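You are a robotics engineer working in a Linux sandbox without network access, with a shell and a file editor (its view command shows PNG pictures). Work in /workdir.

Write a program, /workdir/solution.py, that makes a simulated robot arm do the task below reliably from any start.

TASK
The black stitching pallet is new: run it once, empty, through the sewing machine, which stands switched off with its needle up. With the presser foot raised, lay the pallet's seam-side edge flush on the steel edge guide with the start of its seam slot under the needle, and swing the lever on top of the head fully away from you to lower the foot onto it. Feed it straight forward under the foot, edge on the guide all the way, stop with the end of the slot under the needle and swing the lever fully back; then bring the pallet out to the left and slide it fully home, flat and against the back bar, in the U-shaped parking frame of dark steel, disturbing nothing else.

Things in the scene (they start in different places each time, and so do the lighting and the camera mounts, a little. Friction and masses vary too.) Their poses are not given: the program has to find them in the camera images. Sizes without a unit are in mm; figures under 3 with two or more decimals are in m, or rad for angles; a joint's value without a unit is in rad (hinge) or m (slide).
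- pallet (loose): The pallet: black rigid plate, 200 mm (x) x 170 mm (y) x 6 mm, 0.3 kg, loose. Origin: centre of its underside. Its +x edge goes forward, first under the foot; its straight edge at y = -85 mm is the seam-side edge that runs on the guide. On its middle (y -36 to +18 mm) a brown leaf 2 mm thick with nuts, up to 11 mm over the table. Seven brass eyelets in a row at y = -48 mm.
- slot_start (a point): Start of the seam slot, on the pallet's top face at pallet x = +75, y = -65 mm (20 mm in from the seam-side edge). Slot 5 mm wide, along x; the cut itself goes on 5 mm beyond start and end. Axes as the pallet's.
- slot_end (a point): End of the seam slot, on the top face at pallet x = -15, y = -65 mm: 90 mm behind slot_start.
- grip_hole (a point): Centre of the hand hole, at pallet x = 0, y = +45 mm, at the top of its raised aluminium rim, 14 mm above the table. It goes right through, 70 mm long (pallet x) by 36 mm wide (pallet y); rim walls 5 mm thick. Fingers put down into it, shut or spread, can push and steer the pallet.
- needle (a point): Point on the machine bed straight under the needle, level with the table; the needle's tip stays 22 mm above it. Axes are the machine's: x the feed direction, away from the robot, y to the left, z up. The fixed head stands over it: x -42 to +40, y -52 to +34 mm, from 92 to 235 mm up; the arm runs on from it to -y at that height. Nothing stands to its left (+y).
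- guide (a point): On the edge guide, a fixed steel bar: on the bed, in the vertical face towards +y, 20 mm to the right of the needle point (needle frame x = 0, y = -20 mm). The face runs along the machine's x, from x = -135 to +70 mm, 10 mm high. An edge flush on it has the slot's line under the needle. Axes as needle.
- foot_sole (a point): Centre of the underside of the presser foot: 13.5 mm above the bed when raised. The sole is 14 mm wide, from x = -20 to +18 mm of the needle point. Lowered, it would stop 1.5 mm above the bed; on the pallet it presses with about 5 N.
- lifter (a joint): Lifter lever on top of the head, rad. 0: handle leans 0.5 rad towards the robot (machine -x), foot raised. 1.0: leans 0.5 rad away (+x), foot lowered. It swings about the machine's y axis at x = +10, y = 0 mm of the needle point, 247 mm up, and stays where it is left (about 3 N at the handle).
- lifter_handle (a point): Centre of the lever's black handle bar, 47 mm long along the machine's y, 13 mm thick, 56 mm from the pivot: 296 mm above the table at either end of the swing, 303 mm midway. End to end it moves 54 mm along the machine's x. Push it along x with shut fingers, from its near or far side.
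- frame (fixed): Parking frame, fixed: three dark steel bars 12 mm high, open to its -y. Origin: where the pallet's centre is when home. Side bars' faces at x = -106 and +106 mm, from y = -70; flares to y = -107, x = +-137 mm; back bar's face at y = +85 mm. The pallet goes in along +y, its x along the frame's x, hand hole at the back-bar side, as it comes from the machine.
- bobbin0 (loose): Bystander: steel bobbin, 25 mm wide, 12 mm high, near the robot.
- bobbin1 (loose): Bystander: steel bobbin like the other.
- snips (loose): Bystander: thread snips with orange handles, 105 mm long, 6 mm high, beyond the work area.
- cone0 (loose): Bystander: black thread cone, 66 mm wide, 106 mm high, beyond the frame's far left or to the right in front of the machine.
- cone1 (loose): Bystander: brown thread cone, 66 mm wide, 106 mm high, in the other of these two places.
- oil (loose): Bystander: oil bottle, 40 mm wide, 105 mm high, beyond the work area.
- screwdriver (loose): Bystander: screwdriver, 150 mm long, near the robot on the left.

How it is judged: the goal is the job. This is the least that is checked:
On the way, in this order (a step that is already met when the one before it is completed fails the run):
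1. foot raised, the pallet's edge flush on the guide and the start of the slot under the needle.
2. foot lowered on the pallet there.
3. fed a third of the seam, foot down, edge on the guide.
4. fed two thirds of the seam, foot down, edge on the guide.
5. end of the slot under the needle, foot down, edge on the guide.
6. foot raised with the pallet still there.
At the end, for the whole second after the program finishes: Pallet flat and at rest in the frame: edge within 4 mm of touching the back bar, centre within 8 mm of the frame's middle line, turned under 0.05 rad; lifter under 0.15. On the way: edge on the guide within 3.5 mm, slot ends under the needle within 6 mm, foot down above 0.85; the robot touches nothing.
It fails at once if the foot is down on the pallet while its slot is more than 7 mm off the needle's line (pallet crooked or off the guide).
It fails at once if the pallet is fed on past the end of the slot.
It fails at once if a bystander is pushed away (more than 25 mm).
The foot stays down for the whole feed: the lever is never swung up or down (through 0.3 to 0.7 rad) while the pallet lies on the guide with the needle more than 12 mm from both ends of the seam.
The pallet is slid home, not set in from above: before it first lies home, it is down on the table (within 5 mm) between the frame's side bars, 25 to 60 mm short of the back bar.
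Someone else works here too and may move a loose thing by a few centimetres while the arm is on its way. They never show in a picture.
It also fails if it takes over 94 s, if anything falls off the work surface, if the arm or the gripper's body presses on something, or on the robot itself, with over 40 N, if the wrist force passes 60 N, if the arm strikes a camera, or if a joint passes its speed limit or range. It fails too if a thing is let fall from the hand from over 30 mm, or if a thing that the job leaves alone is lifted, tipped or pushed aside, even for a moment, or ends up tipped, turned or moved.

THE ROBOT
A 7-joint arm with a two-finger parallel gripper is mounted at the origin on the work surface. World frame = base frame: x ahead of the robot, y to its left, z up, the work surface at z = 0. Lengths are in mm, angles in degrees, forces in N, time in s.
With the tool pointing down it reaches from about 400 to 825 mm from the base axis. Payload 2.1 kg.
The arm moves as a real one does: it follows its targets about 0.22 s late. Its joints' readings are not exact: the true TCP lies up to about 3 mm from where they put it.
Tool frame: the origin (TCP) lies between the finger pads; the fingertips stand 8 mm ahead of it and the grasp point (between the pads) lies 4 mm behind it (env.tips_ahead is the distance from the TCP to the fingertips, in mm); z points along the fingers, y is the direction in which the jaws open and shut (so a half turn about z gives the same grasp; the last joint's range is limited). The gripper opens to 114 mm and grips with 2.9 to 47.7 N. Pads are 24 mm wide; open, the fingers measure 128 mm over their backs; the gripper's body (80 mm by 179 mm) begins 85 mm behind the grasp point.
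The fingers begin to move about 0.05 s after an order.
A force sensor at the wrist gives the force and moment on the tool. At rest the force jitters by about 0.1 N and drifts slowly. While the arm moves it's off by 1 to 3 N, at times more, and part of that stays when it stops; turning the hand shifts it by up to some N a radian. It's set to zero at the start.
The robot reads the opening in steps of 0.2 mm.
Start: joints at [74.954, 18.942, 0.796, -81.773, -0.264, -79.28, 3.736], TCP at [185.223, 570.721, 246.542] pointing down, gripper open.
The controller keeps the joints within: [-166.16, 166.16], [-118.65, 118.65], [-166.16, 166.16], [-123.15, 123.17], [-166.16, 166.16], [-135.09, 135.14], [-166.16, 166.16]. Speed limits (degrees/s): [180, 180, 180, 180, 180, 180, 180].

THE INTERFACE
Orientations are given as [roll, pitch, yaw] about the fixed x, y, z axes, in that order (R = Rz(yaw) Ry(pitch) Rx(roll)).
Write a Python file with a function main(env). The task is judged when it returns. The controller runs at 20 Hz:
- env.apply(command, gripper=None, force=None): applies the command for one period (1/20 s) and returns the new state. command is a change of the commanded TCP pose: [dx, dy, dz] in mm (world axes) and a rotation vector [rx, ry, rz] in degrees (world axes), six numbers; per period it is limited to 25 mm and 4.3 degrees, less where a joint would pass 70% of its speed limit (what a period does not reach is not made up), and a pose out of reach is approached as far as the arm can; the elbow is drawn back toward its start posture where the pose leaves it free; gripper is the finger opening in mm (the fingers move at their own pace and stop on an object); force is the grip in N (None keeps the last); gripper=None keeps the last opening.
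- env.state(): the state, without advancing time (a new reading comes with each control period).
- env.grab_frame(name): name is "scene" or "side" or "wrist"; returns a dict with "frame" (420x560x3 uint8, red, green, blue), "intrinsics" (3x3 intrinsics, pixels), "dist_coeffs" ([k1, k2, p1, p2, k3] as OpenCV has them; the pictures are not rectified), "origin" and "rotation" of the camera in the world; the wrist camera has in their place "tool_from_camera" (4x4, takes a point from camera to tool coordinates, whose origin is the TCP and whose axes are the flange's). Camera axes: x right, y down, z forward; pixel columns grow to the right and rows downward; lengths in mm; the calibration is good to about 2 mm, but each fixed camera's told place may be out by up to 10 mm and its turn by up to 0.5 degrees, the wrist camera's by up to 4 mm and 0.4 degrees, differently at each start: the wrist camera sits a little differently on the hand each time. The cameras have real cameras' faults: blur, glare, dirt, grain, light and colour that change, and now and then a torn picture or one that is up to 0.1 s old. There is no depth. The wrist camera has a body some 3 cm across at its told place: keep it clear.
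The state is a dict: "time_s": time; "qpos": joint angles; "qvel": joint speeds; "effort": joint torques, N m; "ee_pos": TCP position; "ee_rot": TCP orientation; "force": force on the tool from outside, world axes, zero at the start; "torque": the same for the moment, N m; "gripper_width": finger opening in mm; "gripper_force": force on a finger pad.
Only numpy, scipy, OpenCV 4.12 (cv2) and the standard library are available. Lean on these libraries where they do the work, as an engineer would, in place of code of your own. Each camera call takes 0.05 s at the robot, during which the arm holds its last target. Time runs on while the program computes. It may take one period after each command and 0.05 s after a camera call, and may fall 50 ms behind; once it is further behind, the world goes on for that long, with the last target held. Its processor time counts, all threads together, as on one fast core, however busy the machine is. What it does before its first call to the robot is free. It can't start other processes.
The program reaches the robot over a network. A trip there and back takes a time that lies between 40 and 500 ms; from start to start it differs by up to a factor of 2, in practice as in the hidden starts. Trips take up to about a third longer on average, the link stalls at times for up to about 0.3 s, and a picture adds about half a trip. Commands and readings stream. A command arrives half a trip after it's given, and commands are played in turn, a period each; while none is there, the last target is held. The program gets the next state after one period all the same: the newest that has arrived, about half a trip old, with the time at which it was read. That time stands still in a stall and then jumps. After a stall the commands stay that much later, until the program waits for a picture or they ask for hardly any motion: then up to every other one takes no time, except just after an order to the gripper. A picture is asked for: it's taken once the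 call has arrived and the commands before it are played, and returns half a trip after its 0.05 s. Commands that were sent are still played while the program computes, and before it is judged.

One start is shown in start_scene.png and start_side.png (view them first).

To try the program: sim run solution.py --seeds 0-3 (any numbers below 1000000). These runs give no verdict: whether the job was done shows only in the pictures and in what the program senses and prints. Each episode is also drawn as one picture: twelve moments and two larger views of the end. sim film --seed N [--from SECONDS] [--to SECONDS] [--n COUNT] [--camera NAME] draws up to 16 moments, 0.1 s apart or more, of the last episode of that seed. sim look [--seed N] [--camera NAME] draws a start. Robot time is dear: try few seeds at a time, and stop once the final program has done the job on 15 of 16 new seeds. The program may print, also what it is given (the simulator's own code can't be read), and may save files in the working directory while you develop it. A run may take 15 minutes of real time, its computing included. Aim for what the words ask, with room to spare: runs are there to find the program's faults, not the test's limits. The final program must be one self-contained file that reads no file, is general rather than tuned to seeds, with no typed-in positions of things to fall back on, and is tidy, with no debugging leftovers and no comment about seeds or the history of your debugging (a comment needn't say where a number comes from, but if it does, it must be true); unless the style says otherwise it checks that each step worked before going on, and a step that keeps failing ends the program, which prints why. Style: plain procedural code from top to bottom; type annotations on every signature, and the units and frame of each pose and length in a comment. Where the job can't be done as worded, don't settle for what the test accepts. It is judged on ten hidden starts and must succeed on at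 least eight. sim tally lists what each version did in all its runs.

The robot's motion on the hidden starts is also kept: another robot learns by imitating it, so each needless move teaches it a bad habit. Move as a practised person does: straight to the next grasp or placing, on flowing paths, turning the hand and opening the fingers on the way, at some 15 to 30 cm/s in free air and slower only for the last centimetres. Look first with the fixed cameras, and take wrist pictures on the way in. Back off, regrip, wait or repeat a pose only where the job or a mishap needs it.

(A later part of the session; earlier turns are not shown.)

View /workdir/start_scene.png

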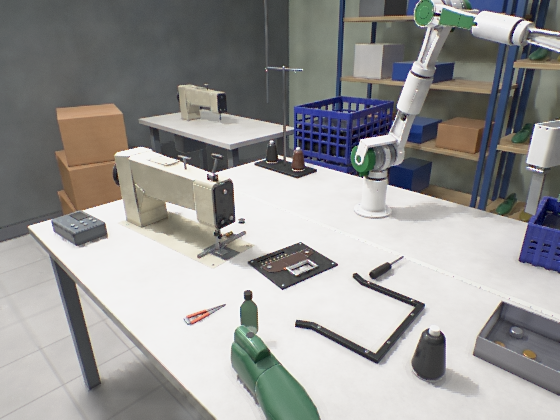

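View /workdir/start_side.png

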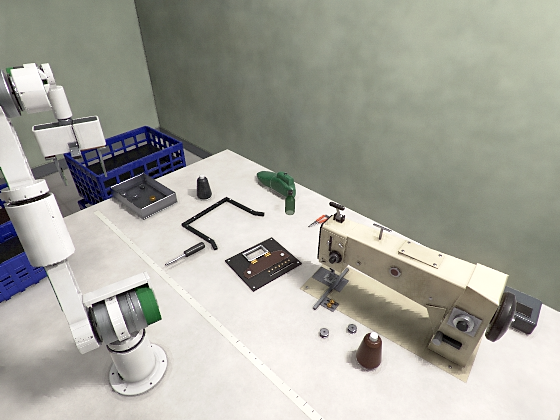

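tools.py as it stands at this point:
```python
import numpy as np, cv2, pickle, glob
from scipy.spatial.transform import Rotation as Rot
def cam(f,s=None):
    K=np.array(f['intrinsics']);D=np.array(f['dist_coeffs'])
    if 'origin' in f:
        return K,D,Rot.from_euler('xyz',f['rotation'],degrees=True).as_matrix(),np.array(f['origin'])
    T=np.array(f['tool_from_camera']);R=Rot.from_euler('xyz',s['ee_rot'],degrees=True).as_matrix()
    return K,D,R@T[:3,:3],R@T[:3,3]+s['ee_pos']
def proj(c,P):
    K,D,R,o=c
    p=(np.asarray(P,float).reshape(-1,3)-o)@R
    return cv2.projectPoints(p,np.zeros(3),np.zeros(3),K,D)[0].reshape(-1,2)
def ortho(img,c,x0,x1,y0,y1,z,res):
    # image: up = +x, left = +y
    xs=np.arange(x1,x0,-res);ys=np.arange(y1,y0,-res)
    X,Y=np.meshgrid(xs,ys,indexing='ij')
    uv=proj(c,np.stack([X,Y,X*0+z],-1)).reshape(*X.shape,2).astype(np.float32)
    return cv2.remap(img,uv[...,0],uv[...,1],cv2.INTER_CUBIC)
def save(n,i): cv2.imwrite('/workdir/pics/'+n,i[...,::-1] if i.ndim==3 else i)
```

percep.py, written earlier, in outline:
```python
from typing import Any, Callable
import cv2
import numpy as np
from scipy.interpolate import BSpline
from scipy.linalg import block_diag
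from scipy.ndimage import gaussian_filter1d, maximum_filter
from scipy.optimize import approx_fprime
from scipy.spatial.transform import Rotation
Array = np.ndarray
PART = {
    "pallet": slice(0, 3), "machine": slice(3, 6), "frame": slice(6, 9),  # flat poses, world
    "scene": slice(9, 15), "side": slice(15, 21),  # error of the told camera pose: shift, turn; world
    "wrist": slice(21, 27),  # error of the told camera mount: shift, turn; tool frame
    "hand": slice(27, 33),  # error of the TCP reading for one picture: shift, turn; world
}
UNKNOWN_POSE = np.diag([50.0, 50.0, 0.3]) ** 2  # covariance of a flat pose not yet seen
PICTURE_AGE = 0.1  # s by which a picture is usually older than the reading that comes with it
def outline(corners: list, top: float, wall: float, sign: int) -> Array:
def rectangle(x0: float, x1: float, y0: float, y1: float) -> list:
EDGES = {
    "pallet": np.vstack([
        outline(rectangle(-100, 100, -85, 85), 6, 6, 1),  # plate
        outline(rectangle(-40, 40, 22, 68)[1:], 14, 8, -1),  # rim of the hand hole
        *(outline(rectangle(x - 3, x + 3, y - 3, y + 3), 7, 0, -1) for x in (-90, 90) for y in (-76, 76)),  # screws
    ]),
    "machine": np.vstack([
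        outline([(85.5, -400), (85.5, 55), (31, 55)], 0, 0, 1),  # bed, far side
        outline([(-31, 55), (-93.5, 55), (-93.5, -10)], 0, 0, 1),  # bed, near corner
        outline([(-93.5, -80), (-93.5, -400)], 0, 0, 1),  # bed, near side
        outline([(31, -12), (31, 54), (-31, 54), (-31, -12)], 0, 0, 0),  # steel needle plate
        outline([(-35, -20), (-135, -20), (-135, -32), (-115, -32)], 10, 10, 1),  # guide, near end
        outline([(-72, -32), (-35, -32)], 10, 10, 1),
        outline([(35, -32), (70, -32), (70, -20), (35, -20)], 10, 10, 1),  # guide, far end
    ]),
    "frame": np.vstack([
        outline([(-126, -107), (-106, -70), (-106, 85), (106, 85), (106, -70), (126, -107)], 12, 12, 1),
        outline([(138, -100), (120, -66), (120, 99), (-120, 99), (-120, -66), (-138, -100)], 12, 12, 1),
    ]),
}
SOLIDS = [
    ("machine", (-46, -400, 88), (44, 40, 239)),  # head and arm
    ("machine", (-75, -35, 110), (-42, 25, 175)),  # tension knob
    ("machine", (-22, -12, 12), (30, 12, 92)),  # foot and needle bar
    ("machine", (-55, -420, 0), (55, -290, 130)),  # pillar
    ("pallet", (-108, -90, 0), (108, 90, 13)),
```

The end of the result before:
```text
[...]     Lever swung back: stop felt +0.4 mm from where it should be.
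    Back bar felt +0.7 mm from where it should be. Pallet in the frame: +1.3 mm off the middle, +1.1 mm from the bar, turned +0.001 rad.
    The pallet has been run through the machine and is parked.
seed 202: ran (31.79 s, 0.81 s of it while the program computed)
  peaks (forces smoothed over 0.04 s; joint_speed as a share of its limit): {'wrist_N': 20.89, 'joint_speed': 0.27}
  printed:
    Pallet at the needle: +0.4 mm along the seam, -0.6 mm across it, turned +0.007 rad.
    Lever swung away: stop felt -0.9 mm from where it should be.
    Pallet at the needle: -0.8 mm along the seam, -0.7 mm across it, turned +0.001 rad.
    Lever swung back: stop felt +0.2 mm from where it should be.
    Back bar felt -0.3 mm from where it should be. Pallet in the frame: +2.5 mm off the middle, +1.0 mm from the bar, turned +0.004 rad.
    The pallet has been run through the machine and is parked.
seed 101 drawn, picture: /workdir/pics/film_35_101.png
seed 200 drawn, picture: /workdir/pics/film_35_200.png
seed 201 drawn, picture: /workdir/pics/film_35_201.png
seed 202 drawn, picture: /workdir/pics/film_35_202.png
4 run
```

```bash
cd /workdir; cat > t11.py <<'E'
from tools import *
import percep as S
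ims=[]
for p in ('r_12554_7546','r_12149_7146','r_12243_7260','r_12374_7472','r_12217_7284','r_12299_7188'):
  d=pickle.load(open('data/%s.pkl'%p,'rb'));f=d['pics'][1][1];im=ortho(f['frame'],cam(f),300,850,-350,500,0,1.4).copy()
  for c,g,s in d['log'][::3]:
    if s['gripper_force']>15 and s['ee_pos'][2]<20:
      q=S.place(np.r_[s['ee_pos'][:2],np.radians(s['ee_rot'][2]-90)],[[-100,-130,0],[100,-130,0],[100,40,0],[-100,40,0]])
      for u in q: cv2.circle(im,(int((500-u[1])/1.4),int((850-u[0])/1.4)),2,(255,0,255),-1)
  ims.append(im)
save('o.png',np.vstack([np.hstack(ims[:3]),np.hstack(ims[3:])]))
E
python3 t11.py
```

View /workdir/pics/o.png

View /workdir/pics/film_35_201.png

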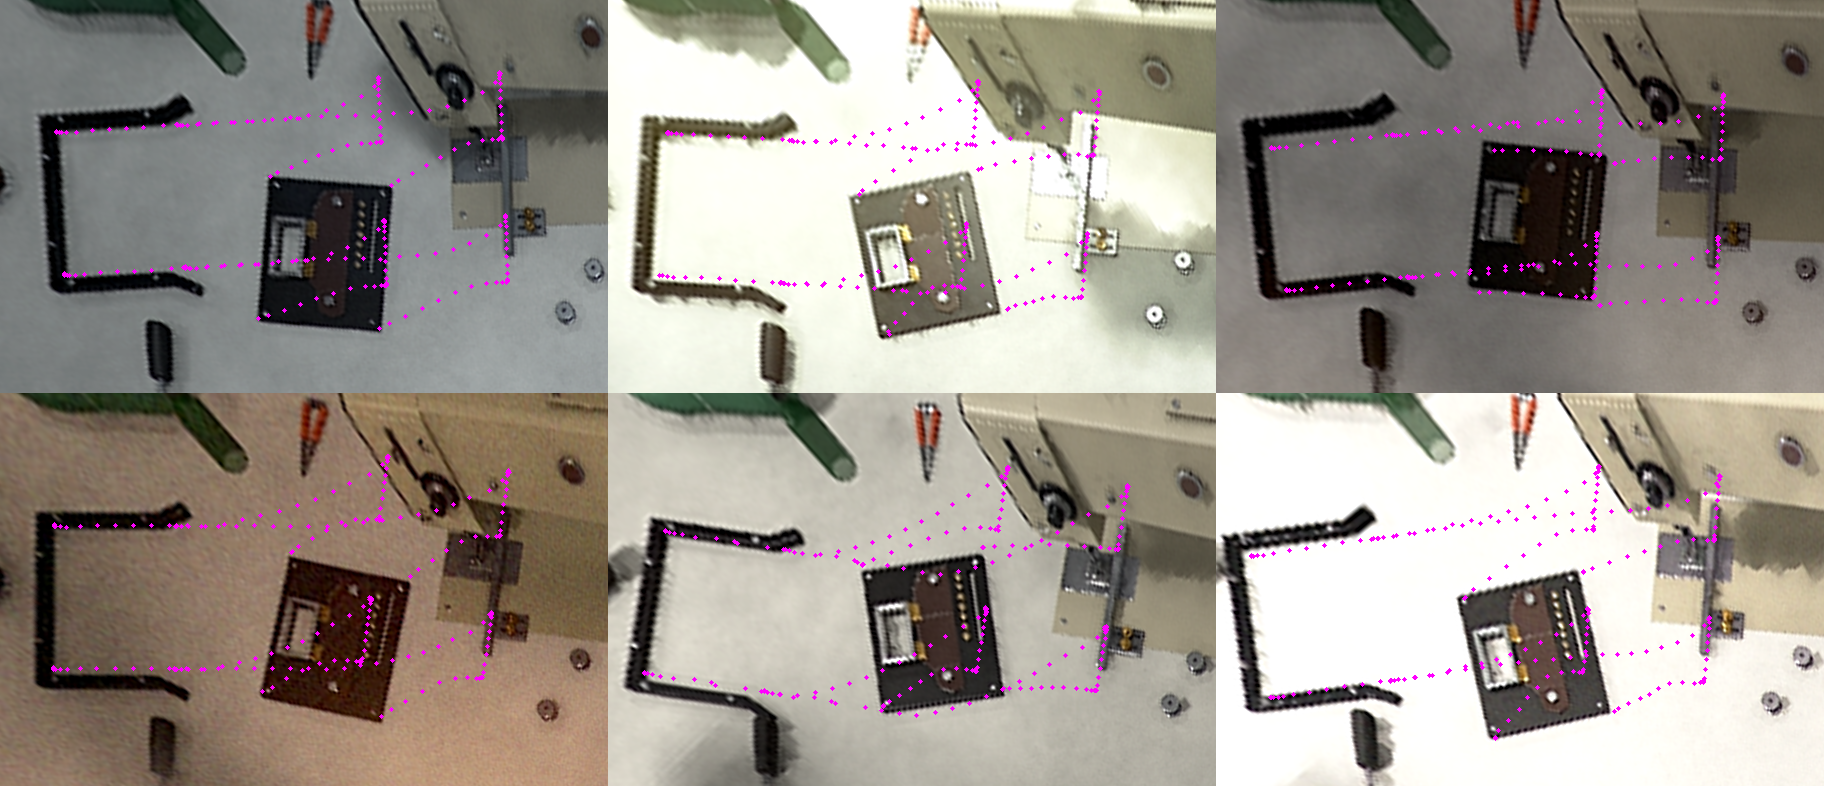

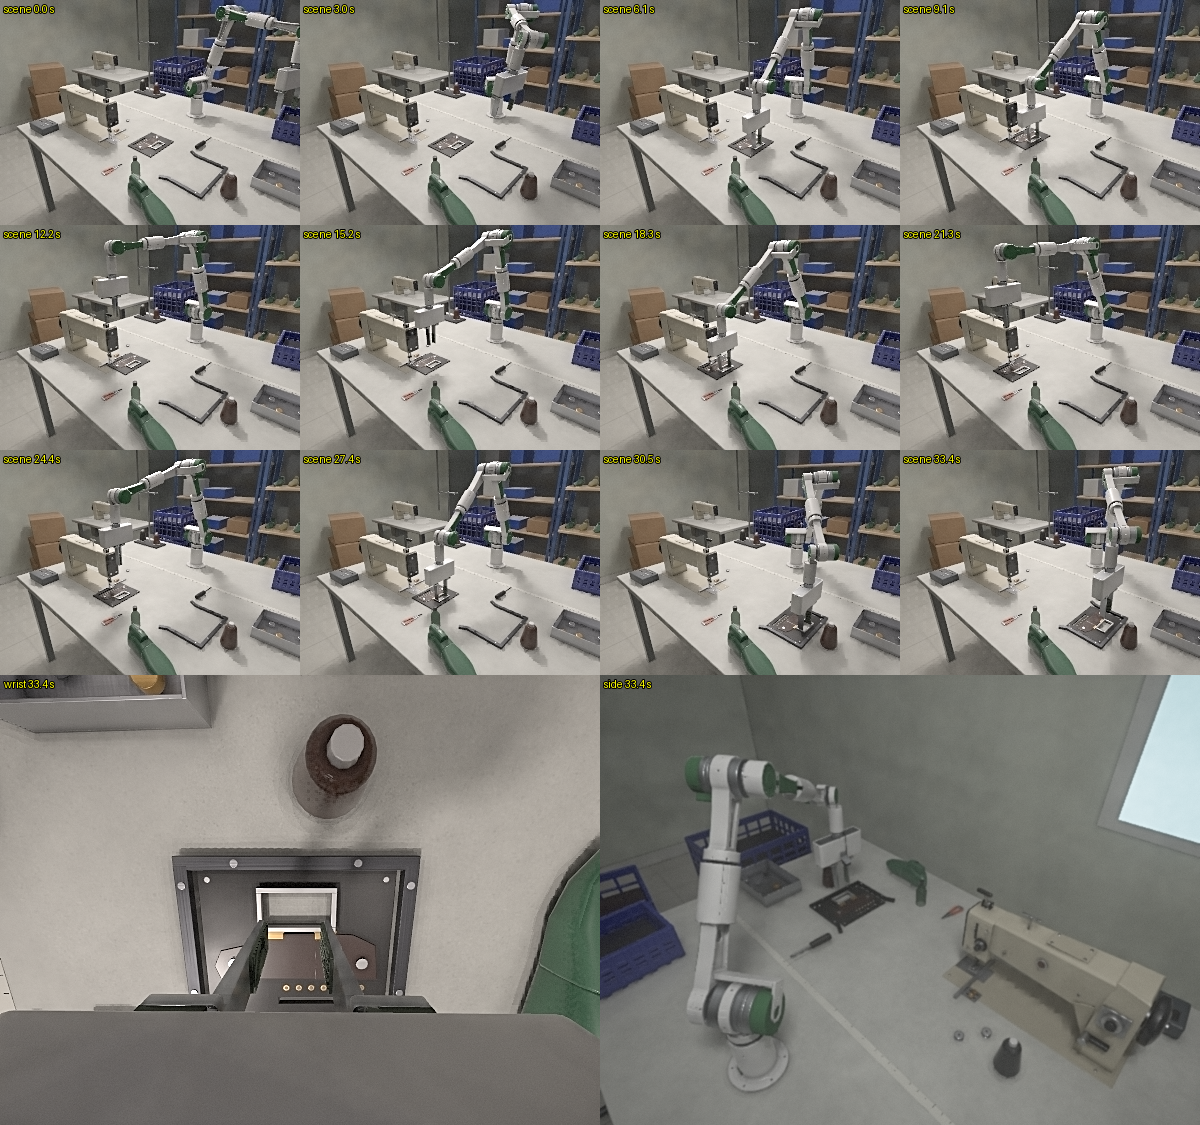

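```bash
cd /workdir && cat percep.py motion.py | grep -v '#DEV' | diff - solution.py && echo same; sim run solution.py --seeds 203-206
```

```bash
cd /workdir && cat solution.py
```

```text
same
seed 203: ran (29.97 s, 0.89 s of it while the program computed)
  peaks (forces smoothed over 0.04 s; joint_speed as a share of its limit): {'wrist_N': 45.71, 'joint_speed': 0.23}; upsets: ['pallet was moved 23 mm at 3.8 s']
  printed:
    Pallet at the needle: +1.7 mm along the seam, -1.9 mm across it, turned -0.001 rad.
    Lever swung away: stop felt -1.7 mm from where it should be.
    Pallet at the needle: +1.1 mm along the seam, -1.3 mm across it, turned +0.005 rad.
    Lever swung back: stop felt +0.3 mm from where it should be.
    Stopped: the hand or the pallet ran into something.
seed 204: ran (31.34 s, 0.78 s of it while the program computed)
  peaks (forces smoothed over 0.04 s; joint_speed as a share of its limit): {'wrist_N': 17.38, 'joint_speed': 0.23}
  printed:
    Pallet at the needle: +1.4 mm along the seam, -0.6 mm across it, turned +0.005 rad.
    Lever swung away: stop felt -0.6 mm from where it should be.
    Pallet at the needle: +1.4 mm along the seam, -0.0 mm across it, turned +0.002 rad.
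    Lever swung back: stop felt +0.2 mm from where it should be.
    Back bar felt +4.0 mm from where it should be. Pallet in the frame: +1.3 mm off the middle, +0.2 mm from the bar, turned +0.003 rad.
    The pallet has been run through the machine and is parked.
seed 205: ran (38.73 s, 0.77 s of it while the program computed)
  peaks (forces smoothed over 0.04 s; joint_speed as a share of its limit): {'wrist_N': 26.42, 'joint_speed': 0.23}; upsets: ['pallet was moved 21 mm at 3.6 s']
  printed:
    Pallet at the needle: +0.2 mm along the seam, -0.2 mm across it, turned -0.001 rad.
    Lever swung away: stop felt +2.5 mm from where it should be.
    Pallet at the needle: +0.8 mm along the seam, +2.1 mm across it, turned -0.027 rad.
    Pallet at the needle: -1.2 mm along the seam, +0.5 mm across it, turned +0.003 rad.
    Lever swung back: stop felt +0.1 mm from where it should be.
    Back bar felt +2.2 mm from where it should be. Pallet in the frame: +0.4 mm off the middle, +0.8 mm from the bar, turned -0.006 rad.
    The pallet has been run through the machine and is parked.
seed 206: ran (31.42 s, 0.81 s of it while the program computed)
  peaks (forces smoothed over 0.04 s; joint_speed as a share of its limit): {'wrist_N': 12.26, 'joint_speed': 0.26}; upsets: ['pallet was moved 22 mm at 3.8 s']
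  printed:
    Pallet at the needle: +1.9 mm along the seam, -1.1 mm across it, turned -0.000 rad.
    Lever swung away: stop felt +0.1 mm from where it should be.
    Pallet at the needle: +0.9 mm along the seam, -1.0 mm across it, turned -0.000 rad.
    Lever swung back: stop felt +0.1 mm from where it should be.
    Back bar felt +2.2 mm from where it should be. Pallet in the frame: +0.4 mm off the middle, +0.2 mm from the bar, turned -0.000 rad.
    The pallet has been run through the machine and is parked.
seed 203 drawn, picture: /workdir/pics/film_39_203.png
seed 204 drawn, picture: /workdir/pics/film_39_204.png
seed 205 drawn, picture: /workdir/pics/film_39_205.png
seed 206 drawn, picture: /workdir/pics/film_39_206.png
4 run
```

```text
"""Run the stitching pallet once through the sewing machine and park it.

Lengths are in mm, angles in rad, forces in N and times in s unless a comment says otherwise.
A "flat pose" is [x, y, yaw] on the table; the world frame is the robot's base frame.
"""
from typing import Any, Callable

import cv2
import numpy as np
from scipy.interpolate import BSpline
from scipy.linalg import block_diag
from scipy.ndimage import gaussian_filter1d, maximum_filter
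from scipy.optimize import approx_fprime
from scipy.spatial.transform import Rotation

Array = np.ndarray
cv2.setNumThreads(1)

# ---------------------------------------------------------------- shapes

# The estimate is one vector with a covariance. Its parts:
PART = {
    "pallet": slice(0, 3), "machine": slice(3, 6), "frame": slice(6, 9),  # flat poses, world
    "scene": slice(9, 15), "side": slice(15, 21),  # error of the told camera pose: shift, turn; world
    "wrist": slice(21, 27),  # error of the told camera mount: shift, turn; tool frame
    "hand": slice(27, 33),  # error of the TCP reading for one picture: shift, turn; world
}
UNKNOWN_POSE = np.diag([50.0, 50.0, 0.3]) ** 2  # covariance of a flat pose not yet seen
PICTURE_AGE = 0.1  # s by which a picture is usually older than the reading that comes with it


def outline(corners: list, top: float, wall: float, sign: int) -> Array:
    """Edges along corners (x, y in mm, the body on their left) at height top (mm).

    wall (mm) is the height of the side face under them. sign is +1 if the outside is brighter,
    -1 if darker, 0 if either. A row is: start (3), end (3), outward direction (3), wall, sign.
    """
    rows = []
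    for (x0, y0), (x1, y1) in zip(corners, corners[1:]):
        outward = np.array([y1 - y0, x0 - x1, 0.0]) / np.hypot(x1 - x0, y1 - y0)
        rows.append([x0, y0, top, x1, y1, top, *outward, wall, sign])
    return np.array(rows)


def rectangle(x0: float, x1: float, y0: float, y1: float) -> list:
    """Closed anticlockwise corner list of a rectangle (mm, in the frame of its thing)."""
    return [(x0, y0), (x1, y0), (x1, y1), (x0, y1), (x0, y0)]


# Edges of each thing in its own frame, mm. Sizes the task does not give were measured in pictures.
EDGES = {
    "pallet": np.vstack([
        outline(rectangle(-100, 100, -85, 85), 6, 6, 1),  # plate
        outline(rectangle(-40, 40, 22, 68)[1:], 14, 8, -1),  # rim of the hand hole
        *(outline(rectangle(x - 3, x + 3, y - 3, y + 3), 7, 0, -1) for x in (-90, 90) for y in (-76, 76)),  # screws
    ]),
    "machine": np.vstack([
        outline([(85.5, -400), (85.5, 55), (31, 55)], 0, 0, 1),  # bed, far side
        outline([(-31, 55), (-93.5, 55), (-93.5, -10)], 0, 0, 1),  # bed, near corner
        outline([(-93.5, -80), (-93.5, -400)], 0, 0, 1),  # bed, near side
        outline([(31, -12), (31, 54), (-31, 54), (-31, -12)], 0, 0, 0),  # steel needle plate
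        outline([(-35, -20), (-135, -20), (-135, -32), (-115, -32)], 10, 10, 1),  # guide, near end
        outline([(-72, -32), (-35, -32)], 10, 10, 1),
        outline([(35, -32), (70, -32), (70, -20), (35, -20)], 10, 10, 1),  # guide, far end
    ]),
    "frame": np.vstack([
        outline([(-126, -107), (-106, -70), (-106, 85), (106, 85), (106, -70), (126, -107)], 12, 12, 1),
        outline([(138, -100), (120, -66), (120, 99), (-120, 99), (-120, -66), (-138, -100)], 12, 12, 1),
    ]),
}
# Boxes that hide edges: lowest and highest corner, mm, in the frame of the thing named.
SOLIDS = [
    ("machine", (-46, -400, 88), (44, 40, 239)),  # head and arm
    ("machine", (-75, -35, 110), (-42, 25, 175)),  # tension knob
    ("machine", (-22, -12, 12), (30, 12, 92)),  # foot and needle bar
    ("machine", (-55, -420, 0), (55, -290, 130)),  # pillar
    ("pallet", (-108, -90, 0), (108, 90, 13)),
    ("frame", (-120, -70, 0), (-96, 99, 7)),  # the bars, against which the pallet's edges are lost
    ("frame", (96, -70, 0), (120, 99, 7)),
    ("frame", (-120, 77, 0), (120, 99, 7)),
]


def finger_edges(opening: float) -> Array:
    """Edges of the two fingers as the wrist camera sees them (mm, tool frame), rows as in outline."""
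    y = opening / 2
    one = np.array([
        [-12, y, 8, 10, y, 8, 0, -1, 0, 0, 1],  # tip of the pad
        [-12, y, 6, -12, y, -48, 0, -1, 0, 0, 1],  # side of the pad
        [11.5, y + 7.2, 4, 11.5, y + 10.3, -68, 0, 1, 0, 0, 0],  # back of the finger
        [22.3, y + 3, -98.5, 22.3, y + 24, -98.5, 1, 0, 0, 0, 0],  # carriage
        [26.1, 0, -111.8, 26.1, y / 5, -111.8, 1, 0, 0, 0, 0],  # gripper's body
    ])
    return np.vstack([one, one * [1, -1, 1, 1, -1, 1, 1, -1, 1, 1, 1]])


def finger_corners(opening: float) -> Array:
    """Corners of a hull round the finger on the tool's +y side (mm, tool frame)."""
    y = opening / 2
    return np.array([[x, y + dy, z] for x in (-14, 14) for dy, z in ((-2, 10), (10, 10), (-2, -80), (14, -80))])


# ---------------------------------------------------------------- geometry

def turn(vector: Array) -> Array:
    """Rotation matrix of a rotation vector (rad)."""
    return cv2.Rodrigues(np.asarray(vector, float))[0]


def from_angles(angles: Array) -> Array:
    """Rotation matrix of the interface's [roll, pitch, yaw] (degrees)."""
    return Rotation.from_euler("xyz", angles, degrees=True).as_matrix()


def place(pose: Array, points: Any) -> Array:
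    """Points (mm) given in the frame with flat pose `pose`, in the world frame."""
    return np.asarray(points, float) @ turn([0, 0, pose[2]]).T + [pose[0], pose[1], 0]


def local(pose: Array, points: Any) -> Array:
    """World points (mm) in the frame with flat pose `pose`."""
    return (np.asarray(points, float) - [pose[0], pose[1], 0]) @ turn([0, 0, pose[2]])


def body_frame(view: dict, x: Array, name: str) -> tuple[Array, Array]:
    """Rotation and origin (mm, world) of a thing or the hand, by the estimate x."""
    part = x[PART[name]]
    if name == "hand":
        return turn(part[3:]) @ view["tool_rotation"], view["tcp"] + part[:3]
    return turn([0, 0, part[2]]), np.array([part[0], part[1], 0.0])


def camera_frame(view: dict, x: Array) -> tuple[Array, Array]:
    """Rotation and origin (mm, world) of the view's camera, by the estimate x."""
    error = x[PART[view["name"]]]
    rotation, origin = turn(error[3:]) @ view["rotation"], view["origin"] + error[:3]
    if view["name"] != "wrist":
        return rotation, origin
    tool_rotation, tcp = body_frame(view, x, "hand")
    return tool_rotation @ rotation, tool_rotation @ origin + tcp


def project(view: dict, x: Array, name: str, points: Array) -> Array:
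    """Pixels of points (mm) given in the frame of the body `name`."""
    rotation, origin = body_frame(view, x, name)
    camera_rotation, camera_origin = camera_frame(view, x)
    rays = (points @ rotation.T + (origin - camera_origin)) @ (camera_rotation @ view["intrinsics"].T)
    return rays[:, :2] / np.maximum(rays[:, 2:], 1.0)


# ---------------------------------------------------------------- seeing

def make_view(name: str, picture: dict, state: dict) -> dict:
    """A rectified picture with its told camera pose (mm; world, or tool frame for the wrist)."""
    intrinsics = np.array(picture["intrinsics"], float)
    image = np.asarray(picture["frame"])
    if np.any(picture["dist_coeffs"]):
        image = cv2.undistort(image, intrinsics, np.array(picture["dist_coeffs"], float))
    image = image.astype(np.float32)
    image /= np.median(image[:300:4, ::4].reshape(-1, 3), axis=0) + 1.0
    view = {"name": name, "image": image, "intrinsics": intrinsics, "clear": np.ones(image.shape[:2], np.uint8)}
    if name != "wrist":
        view.update(rotation=from_angles(picture["rotation"]), origin=np.array(picture["origin"], float))
        return view
    mount = np.array(picture["tool_from_camera"], float)
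    view.update(rotation=mount[:3, :3], origin=mount[:3, 3], opening=state["gripper_width"],
                tool_rotation=from_angles(state["ee_rot"]), tcp=np.array(state["ee_pos"], float))
    return view


def mask_hand(view: dict, x: Array) -> None:
    """Mark the pixels of a wrist view that the fingers and the gripper's body cover (corners: mm, tool frame)."""
    for side in (1, -1):
        corners = project(view, x, "hand", finger_corners(view["opening"]) * [1, side, 1])
        cv2.fillConvexPoly(view["clear"], cv2.convexHull(corners.astype(np.int32)), 0)
        carriage = project(view, x, "hand", np.array([[23.5, side * (view["opening"] / 2 + d), -98] for d in (0, 36)]))
        cv2.rectangle(view["clear"], carriage[0].astype(int), (int(carriage[1, 0]), 419), 0, -1)
    body = project(view, x, "hand", np.array([[27.5, 0, -111.5]]))
    view["clear"][int(body[0, 1]):] = 0


def hidden(view: dict, x: Array, name: str, points: Array) -> Array:
    """Which points (mm, frame of `name`) lie behind the machine or another thing."""
    world = place(x[PART[name]], points)
    eye = camera_frame(view, x)[1]
    blocked = np.zeros(len(points), bool)
    for owner, low, high in SOLIDS:
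        if owner == name != "machine":
            continue
        start = local(x[PART[owner]], world)
        ray = local(x[PART[owner]], eye) - start + 1e-9
        a, b = (low - start) / ray, (high - start) / ray
        blocked |= np.maximum(np.minimum(a, b).max(axis=1), 0) <= np.minimum(np.maximum(a, b).min(axis=1), 1)
    return blocked


def edge_samples(view: dict, x: Array, name: str) -> tuple[Array, Array, Array, Array]:
    """Visible points on a body's outline (mm, its frame), their pixels, outward pixel normals and signs."""
    edges = finger_edges(view["opening"]) if name == "hand" else EDGES[name].copy()
    if name != "hand":
        # Where the camera sees a side face, the outline is that face's lower edge.
        eye = local(x[PART[name]], camera_frame(view, x)[1])
        facing = np.sum((eye - edges[:, :3]) * edges[:, 6:9], axis=1) > 0
        edges[:, [2, 5]] -= (facing * edges[:, 9])[:, None]
    span = project(view, x, name, edges[:, 3:6]) - project(view, x, name, edges[:, :3])
    counts = np.minimum(np.round(np.linalg.norm(span, axis=1) / 7), 14).astype(int)
    fractions = np.concatenate([(np.arange(n) + 0.75) / (n + 0.5) for n in counts])[:, None]
    edges = np.repeat(edges, counts, axis=0)
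    points = edges[:, :3] + fractions * (edges[:, 3:6] - edges[:, :3])
    pixels = project(view, x, name, points)
    along = project(view, x, name, points + 0.01 * (edges[:, 3:6] - edges[:, :3])) - pixels
    normals = along[:, ::-1] * [1, -1] / (np.linalg.norm(along, axis=1, keepdims=True) + 1e-9)
    outward = project(view, x, name, points + edges[:, 6:9]) - pixels
    normals *= np.sign(np.sum(normals * outward, axis=1, keepdims=True))
    height, width = view["clear"].shape
    keep = np.all((pixels > 5) & (pixels < [width - 6, height - 6]), axis=1)
    if name != "hand":
        columns, rows = np.clip(pixels, 0, [width - 1, height - 1]).astype(int).T
        keep &= (view["clear"][rows, columns] > 0) & ~hidden(view, x, name, points)
    return points[keep], pixels[keep], normals[keep], edges[keep, 10]


def edge_offsets(image: Array, pixels: Array, normals: Array, signs: Array, reach: int) -> Array:
    """Distance (pixels) along each normal to the picture's edge within reach; NaN where there is none."""
    steps = np.arange(-reach - 3, reach + 3.1, 0.5)
    across = np.arange(-2, 3)[:, None, None, None] * (normals[:, ::-1] * [1, -1])[None, :, None]
    grid = (pixels[:, None] + steps[:, None] * normals[:, None] + across).astype(np.float32)
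    strips = cv2.remap(image, grid.reshape(-1, len(steps), 2), None, cv2.INTER_LINEAR, borderMode=cv2.BORDER_REPLICATE)
    profile = strips.reshape(5, len(pixels), len(steps), 3).mean(axis=0)
    slope = 2 * gaussian_filter1d(profile, 1.5, axis=1, order=1)
    either_way = np.linalg.norm(slope, axis=2) / 3 ** 0.5
    strength = np.where(signs[:, None] == 0, either_way, signs[:, None] * slope.mean(axis=2))
    left, middle, right = strength[:, 5:-7], strength[:, 6:-6], strength[:, 7:-5]
    steps = steps[6:-6]
    peaks = np.where((middle > left) & (middle >= right), middle, 0) * np.exp(-0.5 * (steps / reach) ** 2)
    at = np.arange(len(pixels)), peaks.argmax(axis=1)
    fraction = 0.5 * (right[at] - left[at]) / np.maximum(2 * middle[at] - left[at] - right[at], 1e-6)
    return np.where(peaks[at] > 0.012, steps[at[1]] + 0.5 * fraction, np.nan)


def fit_view(belief: dict, view: dict, x: Array, names: list, reaches: tuple) -> tuple[dict, dict]:
    """Update the belief from the edges of the bodies `names`, starting the search at the estimate x.

    Returns the new belief and, for each body, the share of its visible outline that fits the picture.
    """
    prior = np.linalg.inv(belief["cov"])
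    for reach in reaches:
        samples = [edge_samples(view, x, name) for name in names]
        _, pixels, normals, signs = (np.concatenate(part) for part in zip(*samples))
        if not len(pixels):
            return belief, dict.fromkeys(names, 0.0)
        offsets = edge_offsets(view["image"], pixels, normals, signs, reach)
        found = np.isfinite(offsets)
        offsets = np.where(found, offsets, 0.0)

        def across_edges(trial: Array) -> Array:
            moved = np.concatenate([project(view, trial, n, s[0]) for n, s in zip(names, samples)])
            return np.sum(moved * normals, axis=1)

        jacobian = approx_fprime(x, across_edges, 1e-5).reshape(len(pixels), -1)
        misfit = offsets
        for scale in np.geomspace(reach, 0.7, 6):  # reweighted least squares, Cauchy loss; pixels
            weights = found / (1 + (misfit / scale) ** 2) / 0.8 ** 2
            information = prior + jacobian.T @ (weights[:, None] * jacobian)
            step = np.linalg.solve(information, jacobian.T @ (weights * offsets) + prior @ (belief["x"] - x))
            misfit = offsets - jacobian @ step
        x = x + step
    fits = np.split(found & (np.abs(misfit) < 1.0), np.cumsum([len(s[0]) for s in samples])[:-1])
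    shares = {name: int(fit.sum()) / max(len(fit), 10) for name, fit in zip(names, fits)}
    return {"x": x, "cov": np.linalg.inv(information)}, shares


CELL = 4.0  # mm per cell of a top view
TEMPLATE_REACH = 172.0  # mm from a thing's origin
YAWS = np.arange(-0.63, 0.64, 0.07)  # rad, world: the turns searched


def edge_map(view: dict, x: Array, low: Array, high: Array) -> Array:
    """Top view of the table from corner low to high (x, y; mm, world) as doubled-angle edge directions."""
    rotation, origin = camera_frame(view, x)
    fine = CELL / 2
    corner = np.r_[low - fine / 2, 4.0] - origin  # mm, world axes: from the camera to the map's first pixel
    to_world = np.column_stack([[fine, 0, 0], [0, fine, 0], corner])
    size = 2 * ((high - low) // CELL).astype(int)
    warp = (view["intrinsics"] @ rotation.T @ to_world, tuple(size))
    flags = cv2.INTER_LINEAR | cv2.WARP_INVERSE_MAP
    top = cv2.warpPerspective(view["image"], *warp, flags=flags, borderMode=cv2.BORDER_REPLICATE)
< truncated lines 288-583 >
...rame: TCP beside the stem, fingertips below the handle
LEVER_PIVOT_X, LEVER_THROW = 10.0, 26.8  # mm, machine frame: the handle's x is pivot +- throw
LEVER_CONTACT = 13.8  # mm from the TCP to the handle's centre when the shut fingers touch it


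def survey(robot: dict) -> None:
    """Find the things with the fixed cameras, and the wrist camera's true mount from the fingers."""
    for _ in range(3):
        views = [take_view(robot, name) for name in ("scene", "side", "wrist")]
        belief, shares = fit_fixed(first_belief(), views[:2])
        if min(shares.values()) > 0.6:
            calibrated, share = fit_mount(belief, views[2])
            robot["belief"] = calibrated if share > 0.5 else belief
            return
    raise Failure(f"the cameras cannot make out the scene (shares of outline found: {shares})")


def over_hole(robot: dict, height: float) -> Array:
    """Hand pose over the pallet's hand hole with the TCP at this height (mm)."""
    return hand_pose(estimate(robot, "pallet"), [*HOLE, height])


def straight_up(robot: dict, height: float) -> Array:
    """Hand pose over the present target with the TCP at this height (mm)."""
    return np.r_[robot["target"][:2], height, robot["target"][3:]]


def approach_pallet(robot: dict) -> None:
    """Come in over the pallet, the hand leaning so that the camera sees pallet and machine together."""
    machine = estimate(robot, "machine")
    x, y, _ = local(machine, over_hole(robot, 0)[:3])  # mm, machine frame: the hand hole
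    lean = np.array([0, 0, 0, 0, np.radians(18)])  # added to a hand pose
    x = (x - 30) / 2  # mm, machine frame: half way to the bed's middle, so that the bed shows between the fingers
    travel(robot, [hand_pose(machine, [x, y + 60, 250]) + lean, hand_pose(machine, [x, y, 155]) + lean],
           AIR_SPEED, PASSING_SPEED)
    look(robot, needed=True)
    robot["opening"] = ENTRY_OPENING
    travel(robot, [over_hole(robot, 110), over_hole(robot, HOVER_HEIGHT)], AIR_SPEED, PASSING_SPEED)


def spread_fingers(robot: dict) -> bool:
    """Spread the fingers; returns whether the hand hole's walls stopped them."""
    robot["opening"] = SPREAD_OPENING
    for _ in range(30):
        state = command(robot, robot["target"])
        if state["gripper_force"] > GRIP / 2 or state["gripper_width"] > SPREAD_OPENING - 2:
            break
    return 52 < state["gripper_width"] < 60  # mm


def unload(robot: dict) -> None:
    """Let the arm relax where it is, so that it does not spring and shift the pallet when it lets go."""
    halt(robot)
    for _ in range(5):
        command(robot, robot["target"])


def release(robot: dict, opening: float) -> None:
    """Close the fingers to this opening (mm), waiting only until they are off the hole's walls."""
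    if robot["hold"] is not None:
        robot["belief"] = forget(robot["belief"], "pallet", held_pallet(robot), UNKNOWN_POSE)
    robot.update(hold=None, opening=opening)
    for _ in range(30):
        if command(robot, robot["target"])["gripper_width"] < 54:
            return
    raise Failure("the fingers do not close")


def held_pallet(robot: dict) -> Array:
    """Flat pose (world) of the pallet in the hand, by the latest reading."""
    return compose(read_hand(robot)[[0, 1, 3]], relative(robot["hold"], np.zeros(3)))


def look_at_hold(robot: dict) -> None:
    """Measure the hand's flat pose in the frame of the pallet it holds."""
    look(robot)
    robot["hold"] = relative(estimate(robot, "pallet"), read_hand(robot)[[0, 1, 3]])


def holding_at(robot: dict, base: Array, flat: Any) -> Array:
    """Hand pose that puts the held pallet at the flat pose `flat` in the frame of the flat pose `base`."""
    return hand_pose(compose(compose(base, flat), robot["hold"]), [0, 0, robot["hold_height"]])


def take_pallet(robot: dict) -> None:
    """From just above the hand hole, put the fingers in and spread them."""
    for _ in range(3):
        look(robot)
        if np.linalg.norm(over_hole(robot, 0)[:2] - robot["target"][:2]) > 9:  # mm: the pallet has been moved
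            travel(robot, [over_hole(robot, HOVER_HEIGHT - 5)], AIR_SPEED)
            settle(robot, 40)
            look(robot)
        way_in = [over_hole(robot, height) for height in (38, 30, GRIP_HEIGHT)]  # mm over the table
        if move(robot, way_in, INSERT_SPEED, limit=8):
            settle(robot, 35)
            robot["free_force"] = felt_force(robot)
            if read_hand(robot)[2] < GRIP_HEIGHT + 4 and spread_fingers(robot):
                robot.update(hold=np.array([*HOLE, 0.0]), hold_height=read_hand(robot)[2])
                command(robot, straight_up(robot, robot["hold_height"]))
                look_at_hold(robot)
                return
        halt(robot)
        release(robot, ENTRY_OPENING)
        travel(robot, [straight_up(robot, HOVER_HEIGHT + 20)], AIR_SPEED)
        settle(robot, 40)
    raise Failure("the fingers do not get hold of the pallet's hand hole")


def push_to_stop(robot: dict, contact: Array, direction: Array, speed: float, what: str) -> float:
    """Push along direction (world) until a stop expected at the hand pose `contact` holds the hand back.

    Returns how far (mm) beyond `contact` the hand has got.
    """
    for beyond in OVERTRAVEL + 3.0 * np.arange(5):
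        travel(robot, [contact + np.r_[beyond * direction, 0, 0]], speed)
        settle(robot)
        reached = (read_hand(robot) - contact)[:3] @ direction
        if beyond - reached > 2.0:  # mm: more than the arm misses by in free air
            return reached
    raise Failure(f"no stop is felt where {what} should be")


def slide_along_guide(robot: dict, goal: float) -> None:
    """Make up what friction has kept the held pallet short of x = goal (mm, machine frame)."""
    machine = estimate(robot, "machine")
    for _ in range(5):
        x = relative(machine, held_pallet(robot))[0]  # mm, machine frame
        if abs(goal - x) < 2.0:
            return
        travel(robot, [robot["target"] + np.r_[turn([0, 0, machine[2]]) @ [goal - x, 0, 0], 0, 0]], FEED_SPEED)
        settle(robot)


def lies_at(robot: dict, seam_pose: Any) -> bool:
    """Whether the pallet was last seen at this flat pose (machine frame), flush on the guide."""
    x, y, yaw = relative(estimate(robot, "machine"), estimate(robot, "pallet")) - seam_pose
    print(f"Pallet at the needle: {x:+.1f} mm along the seam, {y:+.1f} mm across it, turned {yaw:+.3f} rad.")
    return abs(x) < 4.0 and -6.0 < y < 3.5 and abs(yaw) < 0.025  # mm, mm, rad


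def off_guide(x: Array) -> Array:
    """Gap (mm) and angle (rad) between the pallet's edge and the guide, by the estimate x."""
    return (relative(x[PART["machine"]], x[PART["pallet"]]) - SEAM_START)[1:]


def lay_on_guide(robot: dict) -> None:
    """Slide the held pallet sideways on to the guide, with the start of the slot under the needle."""
    machine = estimate(robot, "machine")
    x, y, _ = SEAM_START  # mm, machine frame, as are the points of the way below
    gap = max(relative(machine, held_pallet(robot))[1] - y, 15.0)
    travel(robot, [holding_at(robot, machine, [x, y + min(gap, 50), 0]), holding_at(robot, machine, [x, y + 15, 0]),
                   holding_at(robot, machine, [x, y + 8, 0])], SLIDE_SPEED, CONTACT_SPEED)
    push_to_stop(robot, holding_at(robot, machine, SEAM_START), turn([0, 0, machine[2]]) @ [0, -1, 0],
                 CONTACT_SPEED, "the edge guide")
    look_at_hold(robot)
    if off_guide(robot["belief"]["x"])[0] > 10.0:
        raise Failure("something stops the pallet short of the edge guide")
    robot["belief"] = constrain(robot["belief"], off_guide, [0.5, 0.001])
    unload(robot)
    slide_along_guide(robot, x)


def feed(robot: dict) -> None:
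    """Feed the held pallet forward, pressed lightly on the guide, until the end of the slot is under the needle."""
    machine = estimate(robot, "machine")
    x, y, _ = relative(machine, held_pallet(robot))  # mm, machine frame
    goal = SEAM_END[0] - 1.0  # mm, machine frame: letting go moves the pallet on by about 1 mm
    controls = [holding_at(robot, machine, [along, y - FEED_PRESS, 0]) + [0, 0, 0, FEED_STEER, 0]
                for along in (x + (goal - x) / 15, x + (goal - x) / 5, goal)]
    forward, left, _ = turn([0, 0, machine[2]]).T
    start = robot["target"]
    lead = 0.0  # mm aimed ahead: the foot's drag bends the arm back
    for pose in timed_path(np.array([robot["target"], *controls]), FEED_SPEED, 0.0, 0.0, FEED_ACCELERATION):
        drag = (robot["free_force"] - felt_force(robot)) @ forward  # N
        if drag > 32:
            halt(robot)
            raise Failure("the pallet jams under the foot")
        lead += 0.12 * (np.clip(3 + 0.75 * drag, 0, 14) - lead)
        bend = np.clip((pose - start)[:3] @ forward + lead, 0, max(lead, 8))  # mm by which the arm now gives
        robot["lean"] = -BEND_LEAN * bend * left
        command(robot, pose + np.r_[lead * forward[:2], BEND_DIP * bend, 0, 0])
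    settle(robot)
    look_at_hold(robot)
    slide_along_guide(robot, goal)
    unload(robot)


def go_to_lever(robot: dict, way: int) -> None:
    """Leave the pallet and bring the shut fingers up behind the lever, to push it away (way +1) or back (-1).

    Looks down at the pallet from there.
    """
    machine = estimate(robot, "machine")
    release(robot, 0.0)
    x = LEVER_PIVOT_X - way * (LEVER_THROW + LEVER_CONTACT + 12)  # mm, machine frame: just clear of the handle
    travel(robot, [straight_up(robot, 110), hand_pose(machine, [x, 105, LEVER_HEIGHT]),
                   hand_pose(machine, [x, LEVER_Y, LEVER_HEIGHT])], AIR_SPEED)
    settle(robot, 40)
    look(robot)


def swing_lever(robot: dict, way: int) -> None:
    """Push the lever to its stop, away from the robot (way +1) or back (-1); the touch also locates the needle."""
    machine = estimate(robot, "machine")
    end_x = LEVER_PIVOT_X + way * (LEVER_THROW - LEVER_CONTACT)  # mm, machine frame: the TCP at the stop
    end = hand_pose(machine, [end_x, LEVER_Y, LEVER_HEIGHT])
    reached = push_to_stop(robot, end, turn([0, 0, machine[2]]) @ [way, 0, 0], LEVER_SPEED, "the lever's end")
    print(f"Lever swung {'away' if way > 0 else 'back'}: stop felt {reached:+.1f} mm from where it should be.")
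    if reached < -6.0:
        raise Failure("the lever sticks short of its stop")
    touch = read_hand(robot)[:3]  # mm, world

    def off_stop(x: Array) -> Array:  # mm along the machine's x
        return local(x[PART["machine"]], touch)[:1] - end_x

    robot["belief"] = constrain(robot["belief"], off_stop, [0.4])


def return_to_hole(robot: dict, way: int) -> None:
    """Back away from the lever (way +1: from its near side, -1: far) and come down to just above the hand hole."""
    machine = estimate(robot, "machine")
    x = local(machine, read_hand(robot)[:3])[0] - 12 * way  # mm, machine frame: just clear of the handle
    travel(robot, [hand_pose(machine, [x, LEVER_Y + 15, LEVER_HEIGHT]), over_hole(robot, 290), over_hole(robot, 170)],
           AIR_SPEED, AIR_SPEED)
    robot["opening"] = ENTRY_OPENING
    travel(robot, [over_hole(robot, HOVER_HEIGHT)], AIR_SPEED, PASSING_SPEED)


def work_seam(robot: dict, slide: Callable[[dict], None], seam_pose: Any, way: int) -> None:
    """Take the pallet, slide it to seam_pose (machine frame), swing the lever and come back over the hand hole."""
    for _ in range(3):
        take_pallet(robot)
        slide(robot)
        go_to_lever(robot, way)
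        in_place = lies_at(robot, seam_pose)
        if in_place:
            swing_lever(robot, way)
        return_to_hole(robot, way)
        if in_place:
            return
    raise Failure("the pallet does not stay flush on the guide with the slot's end under the needle")


def bring_out(robot: dict) -> None:
    """Draw the held pallet out to the left and back from the things beyond, and slide it into the frame."""
    machine, frame = estimate(robot, "machine"), estimate(robot, "frame")
    x, y, _ = relative(machine, held_pallet(robot))  # mm, machine frame
    # The way is given as flat poses of the pallet (mm), first in the machine's frame and then in the frame's.
    travel(robot, [holding_at(robot, machine, [x - 50, y + 40, 0]), holding_at(robot, frame, [0, -235, 0]),
                   holding_at(robot, frame, [0, -170, 0])], SLIDE_SPEED, PASSING_SPEED)
    doubt = np.diag([5.0, 3.0, 0.005]) ** 2  # mm, mm, rad; world: the frame has only been seen from afar
    robot["belief"] = forget(robot["belief"], "frame", frame, doubt)
    look(robot, "frame", needed=True)
    frame = estimate(robot, "frame")
    travel(robot, [holding_at(robot, frame, [0, along, 0]) for along in (-155, -140, -10)], SLIDE_SPEED, CONTACT_SPEED)


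def park(robot: dict) -> None:
    """Take the pallet from the machine, slide it home in the frame, and lift the hand clear."""
    for attempt in range(3):
        take_pallet(robot)
        if attempt == 0:
            bring_out(robot)
        frame = estimate(robot, "frame")
        push_to_stop(robot, holding_at(robot, frame, [0, 0, 0]), turn([0, 0, frame[2]]) @ [0, 1, 0],
                     CONTACT_SPEED, "the frame's back bar")
        stop_y = relative(frame, held_pallet(robot))[1]  # mm, frame's frame: where the back bar was felt
        unload(robot)
        release(robot, ENTRY_OPENING)
        travel(robot, [straight_up(robot, 80)], AIR_SPEED)
        settle(robot, 40)
        look(robot)
        x, y, yaw = relative(frame, estimate(robot, "pallet"))
        print(f"Back bar felt {stop_y:+.1f} mm from where it should be. Pallet in the frame: "
              f"{x:+.1f} mm off the middle, {y - stop_y:+.1f} mm from the bar, turned {yaw:+.3f} rad.")
        if stop_y > -8 and y - stop_y > -3 and abs(x) < 7.5 and abs(yaw) < 0.04:  # mm, mm, mm, rad
            return
    raise Failure("the pallet does not go home in the frame")


def main(env: Any) -> None:
    """Do the job; prints why if it has to stop."""
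    state = env.state()
    start = np.array([*START_TCP, np.radians(state["ee_rot"][2] - 90), 0.0])  # hand pose
    robot = {
        "env": env, "states": [state],  # all readings so far
        "target": start, "speed": 0.0,  # hand pose last aimed at, and its speed along the path (mm/s)
        "lean": np.zeros(3), "ease": 0.0,  # trims on the target: rotation vector (rad, world) and height (mm)
        "sent_position": start[:3], "sent_rotation": hand_rotation(start),  # the trimmed target (mm, world)
        "opening": None,  # mm, as last ordered
        "hold": None,  # flat pose of the hand in the pallet's frame while it holds the pallet
    }
    try:
        survey(robot)
        approach_pallet(robot)
        work_seam(robot, lay_on_guide, SEAM_START, 1)
        work_seam(robot, feed, SEAM_END, -1)
        park(robot)
    except Failure as failure:
        print(f"Stopped: {failure}.")
    else:
        print("The pallet has been run through the machine and is parked.")
```

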